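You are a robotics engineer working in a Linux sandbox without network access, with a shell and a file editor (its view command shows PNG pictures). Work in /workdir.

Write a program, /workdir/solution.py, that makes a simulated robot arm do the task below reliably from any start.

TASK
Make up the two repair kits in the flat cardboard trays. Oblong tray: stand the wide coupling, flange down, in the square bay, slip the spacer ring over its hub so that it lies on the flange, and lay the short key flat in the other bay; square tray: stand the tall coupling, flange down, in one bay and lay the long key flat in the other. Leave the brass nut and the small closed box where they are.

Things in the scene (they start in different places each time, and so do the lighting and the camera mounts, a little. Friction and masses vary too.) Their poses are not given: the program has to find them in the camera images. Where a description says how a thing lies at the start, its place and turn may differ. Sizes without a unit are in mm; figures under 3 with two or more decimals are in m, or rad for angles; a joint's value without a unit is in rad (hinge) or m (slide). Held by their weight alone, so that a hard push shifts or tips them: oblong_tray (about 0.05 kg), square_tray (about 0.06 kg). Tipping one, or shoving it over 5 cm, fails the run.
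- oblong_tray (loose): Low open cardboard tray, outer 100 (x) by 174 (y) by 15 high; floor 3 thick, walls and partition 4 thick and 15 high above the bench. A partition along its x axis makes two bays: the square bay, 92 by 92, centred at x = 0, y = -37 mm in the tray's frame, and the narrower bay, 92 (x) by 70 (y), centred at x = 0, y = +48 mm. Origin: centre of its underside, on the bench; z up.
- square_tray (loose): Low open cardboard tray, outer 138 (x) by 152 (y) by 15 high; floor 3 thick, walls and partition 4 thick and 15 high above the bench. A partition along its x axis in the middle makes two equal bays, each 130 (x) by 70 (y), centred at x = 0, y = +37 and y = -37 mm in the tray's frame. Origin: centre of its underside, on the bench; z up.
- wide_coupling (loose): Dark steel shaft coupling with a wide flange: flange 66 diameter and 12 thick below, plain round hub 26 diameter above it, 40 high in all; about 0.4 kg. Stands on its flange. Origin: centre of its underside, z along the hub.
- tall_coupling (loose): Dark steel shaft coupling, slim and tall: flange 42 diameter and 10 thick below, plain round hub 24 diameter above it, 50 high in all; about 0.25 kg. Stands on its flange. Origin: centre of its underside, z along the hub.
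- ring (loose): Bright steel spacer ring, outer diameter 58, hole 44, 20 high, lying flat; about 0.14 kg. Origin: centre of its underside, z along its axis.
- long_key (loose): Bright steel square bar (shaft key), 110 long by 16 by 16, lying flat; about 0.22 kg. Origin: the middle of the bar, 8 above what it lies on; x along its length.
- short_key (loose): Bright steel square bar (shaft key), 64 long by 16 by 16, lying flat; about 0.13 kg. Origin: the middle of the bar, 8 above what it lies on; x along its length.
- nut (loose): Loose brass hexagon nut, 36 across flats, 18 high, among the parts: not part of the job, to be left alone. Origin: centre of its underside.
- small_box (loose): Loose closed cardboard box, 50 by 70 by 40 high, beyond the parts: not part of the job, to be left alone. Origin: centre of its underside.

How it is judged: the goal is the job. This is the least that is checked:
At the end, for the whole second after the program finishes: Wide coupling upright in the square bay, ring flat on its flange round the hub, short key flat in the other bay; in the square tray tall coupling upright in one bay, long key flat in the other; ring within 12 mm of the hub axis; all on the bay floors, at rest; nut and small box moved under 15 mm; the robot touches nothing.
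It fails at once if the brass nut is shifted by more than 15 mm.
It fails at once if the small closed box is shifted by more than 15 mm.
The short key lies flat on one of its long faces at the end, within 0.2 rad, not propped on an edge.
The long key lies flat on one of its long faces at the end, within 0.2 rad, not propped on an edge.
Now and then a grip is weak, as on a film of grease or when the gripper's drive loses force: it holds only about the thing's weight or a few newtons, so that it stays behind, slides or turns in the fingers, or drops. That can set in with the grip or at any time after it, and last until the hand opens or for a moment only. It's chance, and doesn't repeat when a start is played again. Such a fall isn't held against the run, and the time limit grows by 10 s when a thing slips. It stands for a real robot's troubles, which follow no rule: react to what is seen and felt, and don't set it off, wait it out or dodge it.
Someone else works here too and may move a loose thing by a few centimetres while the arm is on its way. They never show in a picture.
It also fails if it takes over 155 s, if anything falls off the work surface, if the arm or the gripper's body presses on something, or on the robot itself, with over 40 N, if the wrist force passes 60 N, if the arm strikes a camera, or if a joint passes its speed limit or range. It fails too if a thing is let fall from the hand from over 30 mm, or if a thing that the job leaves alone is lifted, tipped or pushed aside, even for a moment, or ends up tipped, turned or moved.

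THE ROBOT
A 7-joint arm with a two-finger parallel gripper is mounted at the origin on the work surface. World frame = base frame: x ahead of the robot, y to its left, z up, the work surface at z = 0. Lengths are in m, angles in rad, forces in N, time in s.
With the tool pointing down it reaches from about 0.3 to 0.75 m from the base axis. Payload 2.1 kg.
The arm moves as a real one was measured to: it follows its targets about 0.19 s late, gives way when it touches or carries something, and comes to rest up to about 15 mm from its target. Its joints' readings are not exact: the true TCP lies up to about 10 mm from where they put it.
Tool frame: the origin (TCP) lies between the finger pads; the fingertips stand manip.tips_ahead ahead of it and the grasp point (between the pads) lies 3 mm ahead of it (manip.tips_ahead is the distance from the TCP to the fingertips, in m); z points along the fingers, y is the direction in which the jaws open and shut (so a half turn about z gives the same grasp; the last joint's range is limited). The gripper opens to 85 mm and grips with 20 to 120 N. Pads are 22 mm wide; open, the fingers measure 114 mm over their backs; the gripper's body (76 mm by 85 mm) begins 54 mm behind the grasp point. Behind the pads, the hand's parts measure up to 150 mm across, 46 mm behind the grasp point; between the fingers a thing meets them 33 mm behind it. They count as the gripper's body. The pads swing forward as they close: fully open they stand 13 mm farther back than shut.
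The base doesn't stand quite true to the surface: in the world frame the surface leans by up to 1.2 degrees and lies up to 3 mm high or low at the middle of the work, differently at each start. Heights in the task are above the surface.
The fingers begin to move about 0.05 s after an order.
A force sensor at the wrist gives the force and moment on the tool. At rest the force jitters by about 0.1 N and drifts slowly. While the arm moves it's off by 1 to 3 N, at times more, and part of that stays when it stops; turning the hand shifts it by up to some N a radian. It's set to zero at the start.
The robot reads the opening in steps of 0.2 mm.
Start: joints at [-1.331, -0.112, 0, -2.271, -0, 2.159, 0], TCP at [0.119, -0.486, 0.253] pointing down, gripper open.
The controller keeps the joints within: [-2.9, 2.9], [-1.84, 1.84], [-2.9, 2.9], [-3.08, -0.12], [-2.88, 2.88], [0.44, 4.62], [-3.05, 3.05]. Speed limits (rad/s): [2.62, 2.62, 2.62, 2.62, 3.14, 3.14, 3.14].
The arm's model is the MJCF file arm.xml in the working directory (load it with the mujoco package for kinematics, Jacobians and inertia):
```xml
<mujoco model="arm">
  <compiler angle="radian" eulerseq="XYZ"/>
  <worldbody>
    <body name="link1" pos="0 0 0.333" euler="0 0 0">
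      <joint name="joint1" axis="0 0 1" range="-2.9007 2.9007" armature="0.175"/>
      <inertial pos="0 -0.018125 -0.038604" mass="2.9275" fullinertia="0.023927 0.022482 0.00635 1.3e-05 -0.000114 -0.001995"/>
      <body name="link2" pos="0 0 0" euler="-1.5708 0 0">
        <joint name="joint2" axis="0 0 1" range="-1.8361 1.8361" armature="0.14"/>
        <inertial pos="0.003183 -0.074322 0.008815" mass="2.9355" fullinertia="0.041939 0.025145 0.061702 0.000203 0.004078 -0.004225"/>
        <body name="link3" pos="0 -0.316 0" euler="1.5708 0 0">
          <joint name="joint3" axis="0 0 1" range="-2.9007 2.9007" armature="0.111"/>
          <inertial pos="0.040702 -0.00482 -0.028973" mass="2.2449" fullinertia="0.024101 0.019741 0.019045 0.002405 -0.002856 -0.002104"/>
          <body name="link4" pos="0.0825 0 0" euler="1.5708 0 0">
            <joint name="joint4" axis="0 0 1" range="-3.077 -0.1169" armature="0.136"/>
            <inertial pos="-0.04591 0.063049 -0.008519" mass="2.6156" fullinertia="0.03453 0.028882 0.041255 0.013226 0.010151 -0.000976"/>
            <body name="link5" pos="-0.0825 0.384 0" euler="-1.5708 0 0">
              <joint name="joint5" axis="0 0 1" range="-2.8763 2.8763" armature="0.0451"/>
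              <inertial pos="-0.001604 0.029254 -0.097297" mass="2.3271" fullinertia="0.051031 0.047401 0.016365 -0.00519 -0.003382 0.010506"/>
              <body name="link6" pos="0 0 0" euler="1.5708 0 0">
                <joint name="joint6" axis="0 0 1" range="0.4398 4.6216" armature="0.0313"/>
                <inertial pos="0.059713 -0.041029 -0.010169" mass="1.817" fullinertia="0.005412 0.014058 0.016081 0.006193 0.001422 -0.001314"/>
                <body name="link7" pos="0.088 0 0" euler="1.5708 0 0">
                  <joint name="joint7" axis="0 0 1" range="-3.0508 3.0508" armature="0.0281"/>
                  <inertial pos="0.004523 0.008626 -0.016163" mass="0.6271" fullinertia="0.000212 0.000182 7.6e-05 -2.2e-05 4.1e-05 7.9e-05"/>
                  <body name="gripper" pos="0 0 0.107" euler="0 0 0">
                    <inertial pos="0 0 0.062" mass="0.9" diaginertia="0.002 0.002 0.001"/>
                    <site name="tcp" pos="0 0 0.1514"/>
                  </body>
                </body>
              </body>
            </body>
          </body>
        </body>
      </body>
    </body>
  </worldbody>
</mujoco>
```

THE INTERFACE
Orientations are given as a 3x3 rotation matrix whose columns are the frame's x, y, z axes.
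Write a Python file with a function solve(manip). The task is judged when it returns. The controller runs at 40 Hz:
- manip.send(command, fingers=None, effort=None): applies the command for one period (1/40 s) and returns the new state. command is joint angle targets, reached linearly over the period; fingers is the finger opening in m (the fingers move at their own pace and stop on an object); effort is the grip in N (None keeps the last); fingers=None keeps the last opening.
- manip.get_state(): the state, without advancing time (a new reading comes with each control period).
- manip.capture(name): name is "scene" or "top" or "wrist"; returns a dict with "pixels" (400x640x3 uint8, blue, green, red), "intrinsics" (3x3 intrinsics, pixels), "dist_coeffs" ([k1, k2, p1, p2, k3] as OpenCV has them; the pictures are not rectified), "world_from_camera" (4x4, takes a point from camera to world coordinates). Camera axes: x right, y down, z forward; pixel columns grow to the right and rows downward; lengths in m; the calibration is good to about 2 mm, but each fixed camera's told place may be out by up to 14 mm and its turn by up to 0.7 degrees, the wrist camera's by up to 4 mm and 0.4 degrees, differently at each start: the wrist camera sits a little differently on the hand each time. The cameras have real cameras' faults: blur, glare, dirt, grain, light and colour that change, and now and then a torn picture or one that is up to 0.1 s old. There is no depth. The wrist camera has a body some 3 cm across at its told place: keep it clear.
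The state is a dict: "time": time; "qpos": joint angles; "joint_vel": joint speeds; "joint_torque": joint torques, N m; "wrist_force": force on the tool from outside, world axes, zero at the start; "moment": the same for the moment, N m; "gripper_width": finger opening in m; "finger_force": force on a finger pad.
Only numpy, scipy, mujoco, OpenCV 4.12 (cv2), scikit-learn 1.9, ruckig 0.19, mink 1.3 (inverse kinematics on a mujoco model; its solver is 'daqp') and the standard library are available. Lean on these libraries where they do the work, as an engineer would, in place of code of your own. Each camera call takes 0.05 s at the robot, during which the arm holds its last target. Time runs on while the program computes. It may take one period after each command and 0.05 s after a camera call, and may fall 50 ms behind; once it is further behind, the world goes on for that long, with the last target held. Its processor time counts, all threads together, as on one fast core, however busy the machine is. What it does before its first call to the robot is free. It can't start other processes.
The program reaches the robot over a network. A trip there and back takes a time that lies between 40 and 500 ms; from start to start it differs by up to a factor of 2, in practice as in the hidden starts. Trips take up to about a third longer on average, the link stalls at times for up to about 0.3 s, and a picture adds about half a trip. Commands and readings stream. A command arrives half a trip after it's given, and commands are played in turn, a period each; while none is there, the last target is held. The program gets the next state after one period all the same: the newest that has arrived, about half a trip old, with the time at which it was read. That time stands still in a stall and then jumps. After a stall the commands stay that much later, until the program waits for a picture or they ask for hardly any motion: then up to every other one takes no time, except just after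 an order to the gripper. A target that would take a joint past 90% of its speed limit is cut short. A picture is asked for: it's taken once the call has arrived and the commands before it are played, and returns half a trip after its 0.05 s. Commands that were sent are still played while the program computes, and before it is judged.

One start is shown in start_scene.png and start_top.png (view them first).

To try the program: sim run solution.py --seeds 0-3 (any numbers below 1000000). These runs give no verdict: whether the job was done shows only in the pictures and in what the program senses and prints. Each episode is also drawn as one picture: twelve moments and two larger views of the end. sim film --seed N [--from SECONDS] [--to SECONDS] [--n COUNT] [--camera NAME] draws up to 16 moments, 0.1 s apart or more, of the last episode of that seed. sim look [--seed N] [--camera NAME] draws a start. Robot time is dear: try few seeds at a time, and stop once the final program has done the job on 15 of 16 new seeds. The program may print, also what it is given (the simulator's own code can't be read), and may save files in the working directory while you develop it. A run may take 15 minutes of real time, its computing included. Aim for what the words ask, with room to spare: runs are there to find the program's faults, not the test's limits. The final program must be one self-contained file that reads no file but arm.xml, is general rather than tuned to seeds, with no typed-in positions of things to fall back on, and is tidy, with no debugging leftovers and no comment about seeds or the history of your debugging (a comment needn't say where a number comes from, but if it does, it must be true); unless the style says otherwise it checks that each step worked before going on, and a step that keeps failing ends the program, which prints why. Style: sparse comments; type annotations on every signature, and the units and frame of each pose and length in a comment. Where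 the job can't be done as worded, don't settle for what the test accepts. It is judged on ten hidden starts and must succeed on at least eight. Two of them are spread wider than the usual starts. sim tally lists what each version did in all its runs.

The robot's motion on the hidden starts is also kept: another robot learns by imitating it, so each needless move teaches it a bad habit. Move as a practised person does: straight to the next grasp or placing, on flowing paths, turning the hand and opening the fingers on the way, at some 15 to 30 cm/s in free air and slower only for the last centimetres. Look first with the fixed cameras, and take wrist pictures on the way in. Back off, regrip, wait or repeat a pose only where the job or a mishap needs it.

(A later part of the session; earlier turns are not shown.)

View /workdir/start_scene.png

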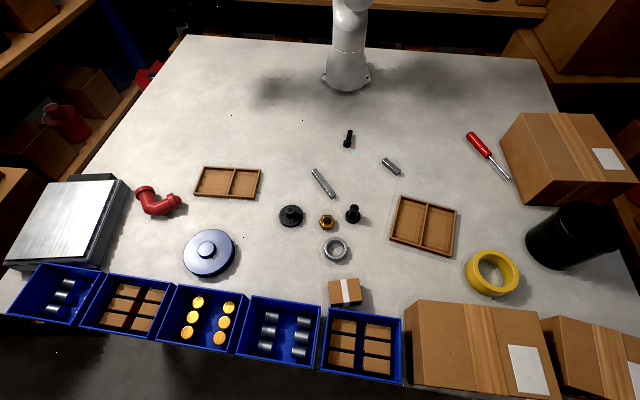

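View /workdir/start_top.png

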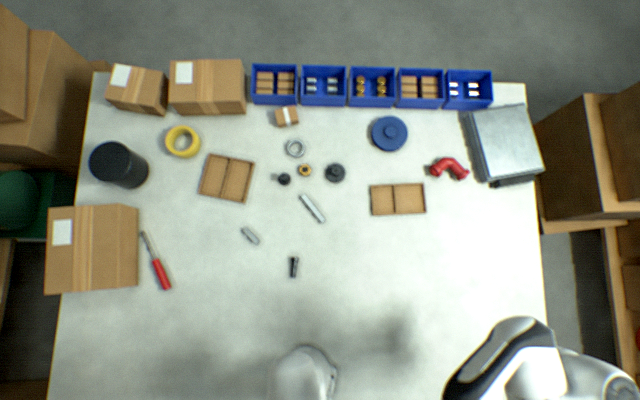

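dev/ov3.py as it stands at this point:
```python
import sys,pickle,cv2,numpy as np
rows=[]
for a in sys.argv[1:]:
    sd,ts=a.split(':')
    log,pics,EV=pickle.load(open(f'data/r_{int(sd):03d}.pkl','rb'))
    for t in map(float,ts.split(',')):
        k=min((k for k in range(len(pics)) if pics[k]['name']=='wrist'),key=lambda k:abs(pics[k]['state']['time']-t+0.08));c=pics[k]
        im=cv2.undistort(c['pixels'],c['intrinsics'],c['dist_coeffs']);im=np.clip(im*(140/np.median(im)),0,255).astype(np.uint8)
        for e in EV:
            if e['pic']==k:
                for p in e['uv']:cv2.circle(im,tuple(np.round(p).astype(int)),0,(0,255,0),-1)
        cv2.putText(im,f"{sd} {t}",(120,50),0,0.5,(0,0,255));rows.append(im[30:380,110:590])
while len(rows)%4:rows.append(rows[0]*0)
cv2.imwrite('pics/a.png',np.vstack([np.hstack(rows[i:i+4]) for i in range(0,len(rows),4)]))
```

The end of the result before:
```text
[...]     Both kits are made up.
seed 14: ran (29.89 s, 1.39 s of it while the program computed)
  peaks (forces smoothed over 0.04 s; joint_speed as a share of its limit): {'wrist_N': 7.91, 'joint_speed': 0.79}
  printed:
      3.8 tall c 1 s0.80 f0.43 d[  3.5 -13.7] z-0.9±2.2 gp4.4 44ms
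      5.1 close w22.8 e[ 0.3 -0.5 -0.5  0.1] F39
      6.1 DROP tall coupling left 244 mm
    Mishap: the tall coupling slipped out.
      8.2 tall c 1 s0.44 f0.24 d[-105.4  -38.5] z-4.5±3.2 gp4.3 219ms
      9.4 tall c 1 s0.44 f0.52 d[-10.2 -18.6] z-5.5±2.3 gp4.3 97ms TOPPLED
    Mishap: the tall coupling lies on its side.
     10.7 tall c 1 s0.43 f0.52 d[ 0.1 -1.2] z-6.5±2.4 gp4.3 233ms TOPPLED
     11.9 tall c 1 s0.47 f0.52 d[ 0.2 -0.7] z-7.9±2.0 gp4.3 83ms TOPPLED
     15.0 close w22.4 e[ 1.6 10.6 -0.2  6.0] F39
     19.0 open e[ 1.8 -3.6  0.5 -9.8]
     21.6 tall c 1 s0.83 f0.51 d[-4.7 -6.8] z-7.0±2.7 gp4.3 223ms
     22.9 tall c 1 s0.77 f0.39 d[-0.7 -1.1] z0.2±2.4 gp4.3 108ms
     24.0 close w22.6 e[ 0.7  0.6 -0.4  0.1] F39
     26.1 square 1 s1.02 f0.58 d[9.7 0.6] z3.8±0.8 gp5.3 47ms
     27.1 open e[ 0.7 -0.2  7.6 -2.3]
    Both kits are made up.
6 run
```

```bash
cd /workdir; mkdir -p data/d2; cp data/r_009.pkl data/r_01[0-4].pkl data/d2/; python dev/ov3.py 9:8.8,9.2 11:9.1,10.2,13.2,15.4 12:8.7,11,17.4,18.7 14:8,9.3,11.8,21.4; sim film --seed 12 --from 10.5 --to 18 --n 12; sim film --seed 14 --from 12 --to 21 --n 12
```

View /workdir/pics/a.png

```text
picture: /workdir/pics/part_0_12.png
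picture: /workdir/pics/part_1_14.png
```

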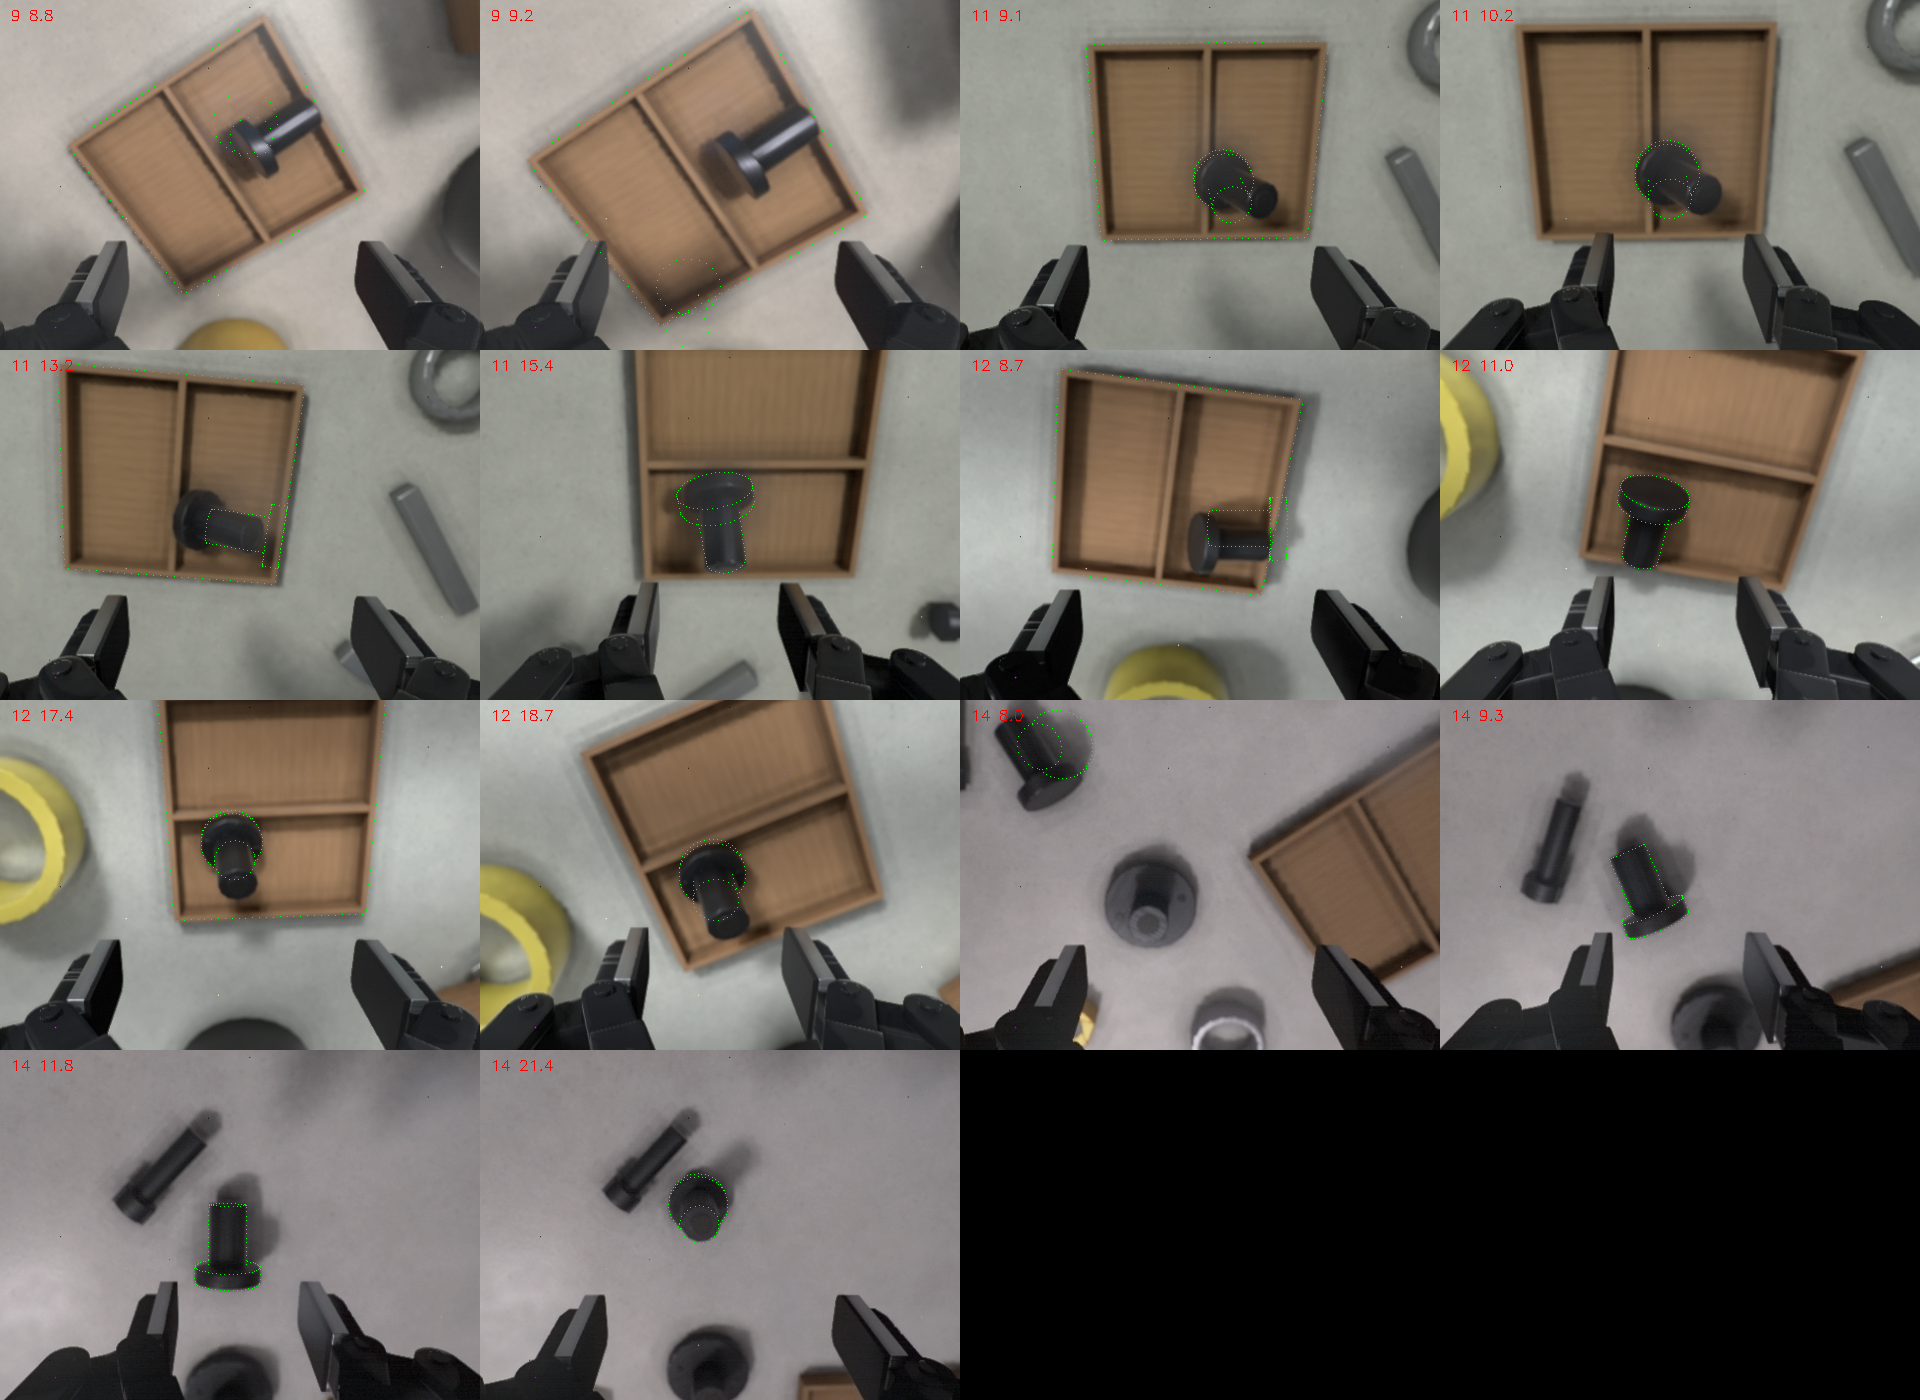

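View /workdir/pics/part_0_12.png

```bash
cd /workdir; python - <<'E'
import pickle,numpy as np
np.set_printoptions(precision=2,suppress=True,linewidth=200)
for sd,a,b in((12,11,17.5),(14,12,21)):
    log,pics,EV=pickle.load(open(f'data/r_{sd:03d}.pkl','rb'))
    for l in log[::14]:
        if a<l[2]['time']<b:print(round(l[2]['time'],1),l[0],l[3],l[2]['qpos']-l[3],l[2]['wrist_force'])
E
```

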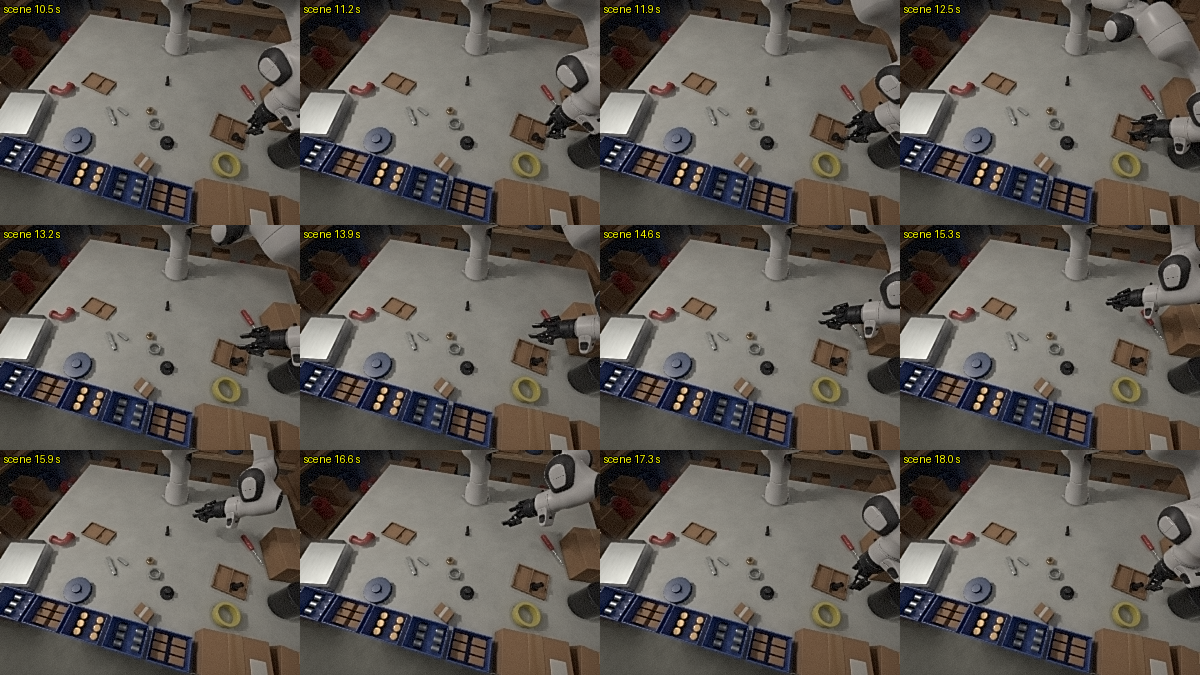

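```text
11.2 [0.57 0.39 0.11 1.53] [ 0.6   0.63 -0.   -1.61 -0.    2.24 -0.93] [-0.   -0.02 -0.   -0.    0.   -0.01 -0.01] [ 2.89 -0.38 -0.1 ]
11.5 [0.57 0.39 0.1  1.51] [ 0.62  0.69  0.   -1.52 -0.08  2.16 -0.84] [-0.02 -0.04 -0.   -0.07  0.06  0.07 -0.07] [ 3.1  -0.11 -0.04]
11.9 [0.58 0.4  0.1  1.43] [ 0.67  0.88  0.   -1.17 -0.23  1.81 -0.68] [-0.03 -0.11 -0.   -0.18  0.07  0.16 -0.06] [ 2.7   0.37 -0.14]
12.2 [0.59 0.4  0.1  1.36] [ 0.73  1.47 -0.   -0.14 -0.33  1.17 -0.69] [-0.03 -0.4  -0.   -0.8   0.05  0.36  0.05] [ 6.84  2.21 39.21]
12.6 [0.59 0.4  0.09 1.34] [ 0.74  1.48 -0.01 -0.14 -0.36  1.13 -0.67] [-0.02 -0.17  0.01 -0.39  0.02  0.1   0.04] [ 2.07  1.75 -2.19]
12.9 [0.59 0.4  0.06 1.34] [ 0.72  0.81  0.   -1.44 -0.31  1.71 -0.47] [ 0.01  0.4   0.01  0.87 -0.04 -0.5  -0.15] [3.25 0.17 2.02]
13.3 [0.59 0.4  0.04 1.34] [ 0.72  1.09  0.   -0.97 -0.32  1.53 -0.53] [ 0.03 -0.07  0.01  0.03 -0.02 -0.2  -0.03] [ 2.7  -0.25 -0.8 ]
13.6 [0.59 0.4  0.04 1.34] [ 0.71  0.52 -0.   -2.   -0.29  1.97 -0.38] [ 0.05  0.4   0.01  0.88 -0.05 -0.59 -0.15] [ 2.4  -0.77 -0.03]
14.0 [0.59 0.4  0.04 1.34] [ 0.73  1.1   0.   -0.96 -0.33  1.52 -0.53] [ 0.03 -0.28  0.01 -0.35 -0.02 -0.1   0.02] [3.68 0.84 0.25]
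14.3 [0.59 0.4  0.04 1.34] [ 0.71  0.72  0.   -1.64 -0.3   1.81 -0.44] [ 0.04 -0.    0.01  0.17 -0.04 -0.35 -0.06] [ 1.98 -1.62  0.04]
14.7 [0.59 0.4  0.04 1.34] [ 0.74  1.53 -0.   -0.18 -0.35  1.19 -0.64] [ 0.02 -0.93  0.01 -1.49  0.01  0.32  0.17] [ 2.59 -0.08 -0.45]
15.0 [0.59 0.4  0.04 1.34] [ 0.73  1.1   0.   -0.96 -0.33  1.52 -0.53] [ 0.02 -0.62  0.01 -0.91 -0.02  0.03  0.08] [ 4.32  0.38 -0.52]
15.4 [0.59 0.4  0.04 1.34] [ 0.71  0.73  0.   -1.63 -0.3   1.8  -0.44] [ 0.04 -0.37  0.01 -0.44 -0.04 -0.21  0.01] [ 1.97 -1.12 -0.31]
15.7 [0.59 0.4  0.1  1.34] [ 0.73  1.05  0.   -0.89 -0.33  1.42 -0.57] [ 0.02 -0.83  0.02 -1.39 -0.02  0.23  0.16] [ 3.04 -0.33  0.1 ]
16.1 [0.59 0.4  0.15 1.34] [ 0.7   0.82 -0.   -1.17 -0.26  1.58 -0.57] [ 0.05 -0.7   0.02 -1.29 -0.08  0.1   0.19] [4.58 2.05 0.12]
16.4 [0.59 0.4  0.16 1.34] [ 0.65  0.79  0.   -1.18 -0.15  1.78 -0.64] [ 0.09 -0.74  0.02 -1.28 -0.17 -0.09  0.26] [ 0.7  -3.2  -0.53]
16.8 [0.59 0.39 0.16 1.34] [ 0.6   0.63  0.   -1.47 -0.03  2.07 -0.72] [ 0.08 -0.36  0.02 -0.58 -0.18 -0.21  0.18] [ 0.58 -0.57  1.83]
17.4 [0.59 0.39 0.14 1.34] [ 0.59  0.63 -0.   -1.53 -0.    2.16 -0.74] [-0.01 -0.04  0.   -0.04 -0.01  0.   -0.  ] [2.8  0.41 0.31]
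12.3 [0.4  0.07 0.09 0.13] [ 0.17 -0.07  0.   -2.75 -0.    2.72  0.04] [-0.    0.02 -0.    0.04  0.   -0.06 -0.01] [ 1.24  0.62 -0.43]
12.6 [0.4  0.07 0.09 0.13] [ 0.16 -0.11  0.   -2.91 -0.07  3.05  0.1 ] [ 0.01  0.01 -0.    0.08  0.06 -0.16 -0.05] [1.07 0.33 0.58]
13.0 [0.39 0.07 0.09 0.13] [ 0.11  0.    0.   -2.6  -2.88  3.19  2.85] [-0.05 -0.09 -0.   -0.38  2.48  0.05 -2.49] [-0.8  -1.24 -0.6 ]
13.3 [0.39 0.07 0.09 0.13] [ 0.21 -0.07 -0.06 -2.71 -2.88  3.01  2.89] [-0.18  0.01  0.06 -0.16  1.69  0.22 -1.82] [0.92 0.33 0.52]
13.7 [0.39 0.07 0.06 0.13] [ 0.13  0.04  0.05 -2.71 -2.88  2.9   2.92] [-0.01 -0.09 -0.07 -0.09  0.92  0.16 -1.13] [1.11 1.05 0.32]
14.0 [0.39 0.07 0.04 0.13] [ 0.05  0.11  0.14 -2.71 -2.88  2.84  2.92] [ 0.03 -0.04 -0.04 -0.02  0.16  0.01 -0.39] [ 1.07 -0.13 -0.33]
14.4 [0.39 0.07 0.03 0.13] [ 0.02  0.13  0.16 -2.7  -2.88  2.82  2.92] [-0.    0.01 -0.    0.    0.03 -0.01 -0.06] [ 1.99  0.51 -0.22]
14.7 [0.39 0.07 0.03 0.13] [ 0.02  0.13  0.16 -2.7  -2.88  2.82  2.92] [-0.    0.01 -0.    0.    0.02 -0.01 -0.03] [1.48 0.1  0.28]
15.1 [0.39 0.07 0.03 0.13] [ 0.02  0.13  0.16 -2.7  -2.88  2.82  2.92] [-0.    0.01 -0.    0.    0.02 -0.01 -0.03] [ 1.53 -0.03  0.66]
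15.4 [0.39 0.07 0.07 0.13] [ 0.19 -0.01 -0.02 -2.72 -2.88  2.95  2.91] [-0.1   0.1   0.12  0.01  0.02 -0.09 -0.  ] [ 1.04  0.08 -2.64]
15.8 [0.39 0.07 0.11 0.13] [ 0.21 -0.12 -0.07 -2.71 -2.88  3.06  2.87] [ 0.01  0.01 -0.   -0.01  0.02 -0.02 -0.01] [ 1.25  0.34 -0.47]
16.1 [0.39 0.07 0.11 0.13] [ 0.07 -0.05  0.   -2.62 -2.77  3.22  2.71] [ 0.09 -0.04 -0.04 -0.06 -0.09 -0.1   0.14] [ 0.88  0.28 -2.21]
16.5 [0.39 0.07 0.11 0.13] [ 0.16 -0.19  0.   -2.93 -0.06  3.    0.09] [-0.17  0.18  0.01  0.32 -2.51  0.26  2.4 ] [ 0.32 -2.46 -2.22]
16.8 [0.39 0.07 0.11 0.13] [ 0.17 -0.12  0.   -2.74 -0.    2.62  0.04] [-0.13  0.09  0.01  0.06 -1.8   0.51  1.7 ] [ 0.23  1.3  -1.43]
17.2 [0.39 0.07 0.11 0.13] [ 0.17  0.01 -0.   -2.52  0.01  2.3   0.03] [-0.06 -0.06  0.01 -0.14 -1.04  0.43  0.98] [ 1.25  0.32 -1.71]
17.5 [0.4  0.07 0.11 0.13] [ 0.16  0.18 -0.   -2.29  0.02  1.99  0.02] [-0.02 -0.09  0.01 -0.1  -0.28  0.12  0.24] [ 0.85 -1.6  -1.89]
17.9 [0.4  0.07 0.11 0.13] [ 0.16  0.35  0.   -2.08  0.02  1.73  0.02] [-0.01 -0.06  0.01 -0.07 -0.02  0.09  0.01] [-0.33 -0.06 -2.54]
18.2 [0.4  0.07 0.1  0.13] [ 0.16  0.43  0.   -2.01  0.02  1.68  0.02] [-0.01 -0.03  0.01 -0.   -0.02 -0.02  0.01] [ 0.3   0.03 -2.01]
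18.6 [0.4  0.07 0.07 0.13] [ 0.16  0.49  0.   -2.01  0.02  1.74  0.02] [-0.01 -0.02  0.01  0.   -0.02 -0.01  0.01] [-0.04  0.82 -3.52]
18.9 [0.4  0.07 0.05 0.13] [ 0.16  0.52  0.   -2.01  0.02  1.77  0.02] [-0.01 -0.01  0.01 -0.   -0.02 -0.    0.01] [ 0.2  -0.18 -2.46]
19.3 [0.4  0.07 0.05 0.13] [ 0.16  0.52 -0.   -2.01  0.02  1.77  0.02] [-0.01 -0.    0.01 -0.   -0.02  0.    0.01] [ 0.57  0.2  -0.22]
19.6 [0.4  0.07 0.09 0.13] [ 0.16  0.43  0.   -2.02  0.02  1.7   0.02] [-0.01  0.06  0.01  0.01 -0.02  0.04  0.01] [-0.46  0.23 -1.52]
20.0 [0.4  0.07 0.15 0.13] [ 0.16  0.21  0.   -2.13  0.02  1.73  0.02] [-0.01  0.09  0.01  0.07 -0.01 -0.06  0.01] [ 0.01 -0.32  1.32]
20.3 [0.4  0.07 0.16 0.13] [ 0.16  0.02  0.   -2.35  0.01  2.    0.02] [-0.01  0.08  0.01  0.09 -0.01 -0.11  0.  ] [ 0.39  0.14 -0.53]
20.7 [0.4  0.07 0.16 0.13] [ 0.17 -0.14  0.   -2.56  0.01  2.29  0.03] [-0.01  0.07  0.01  0.09 -0.   -0.12 -0.  ] [1.14 0.23 0.1 ]
```

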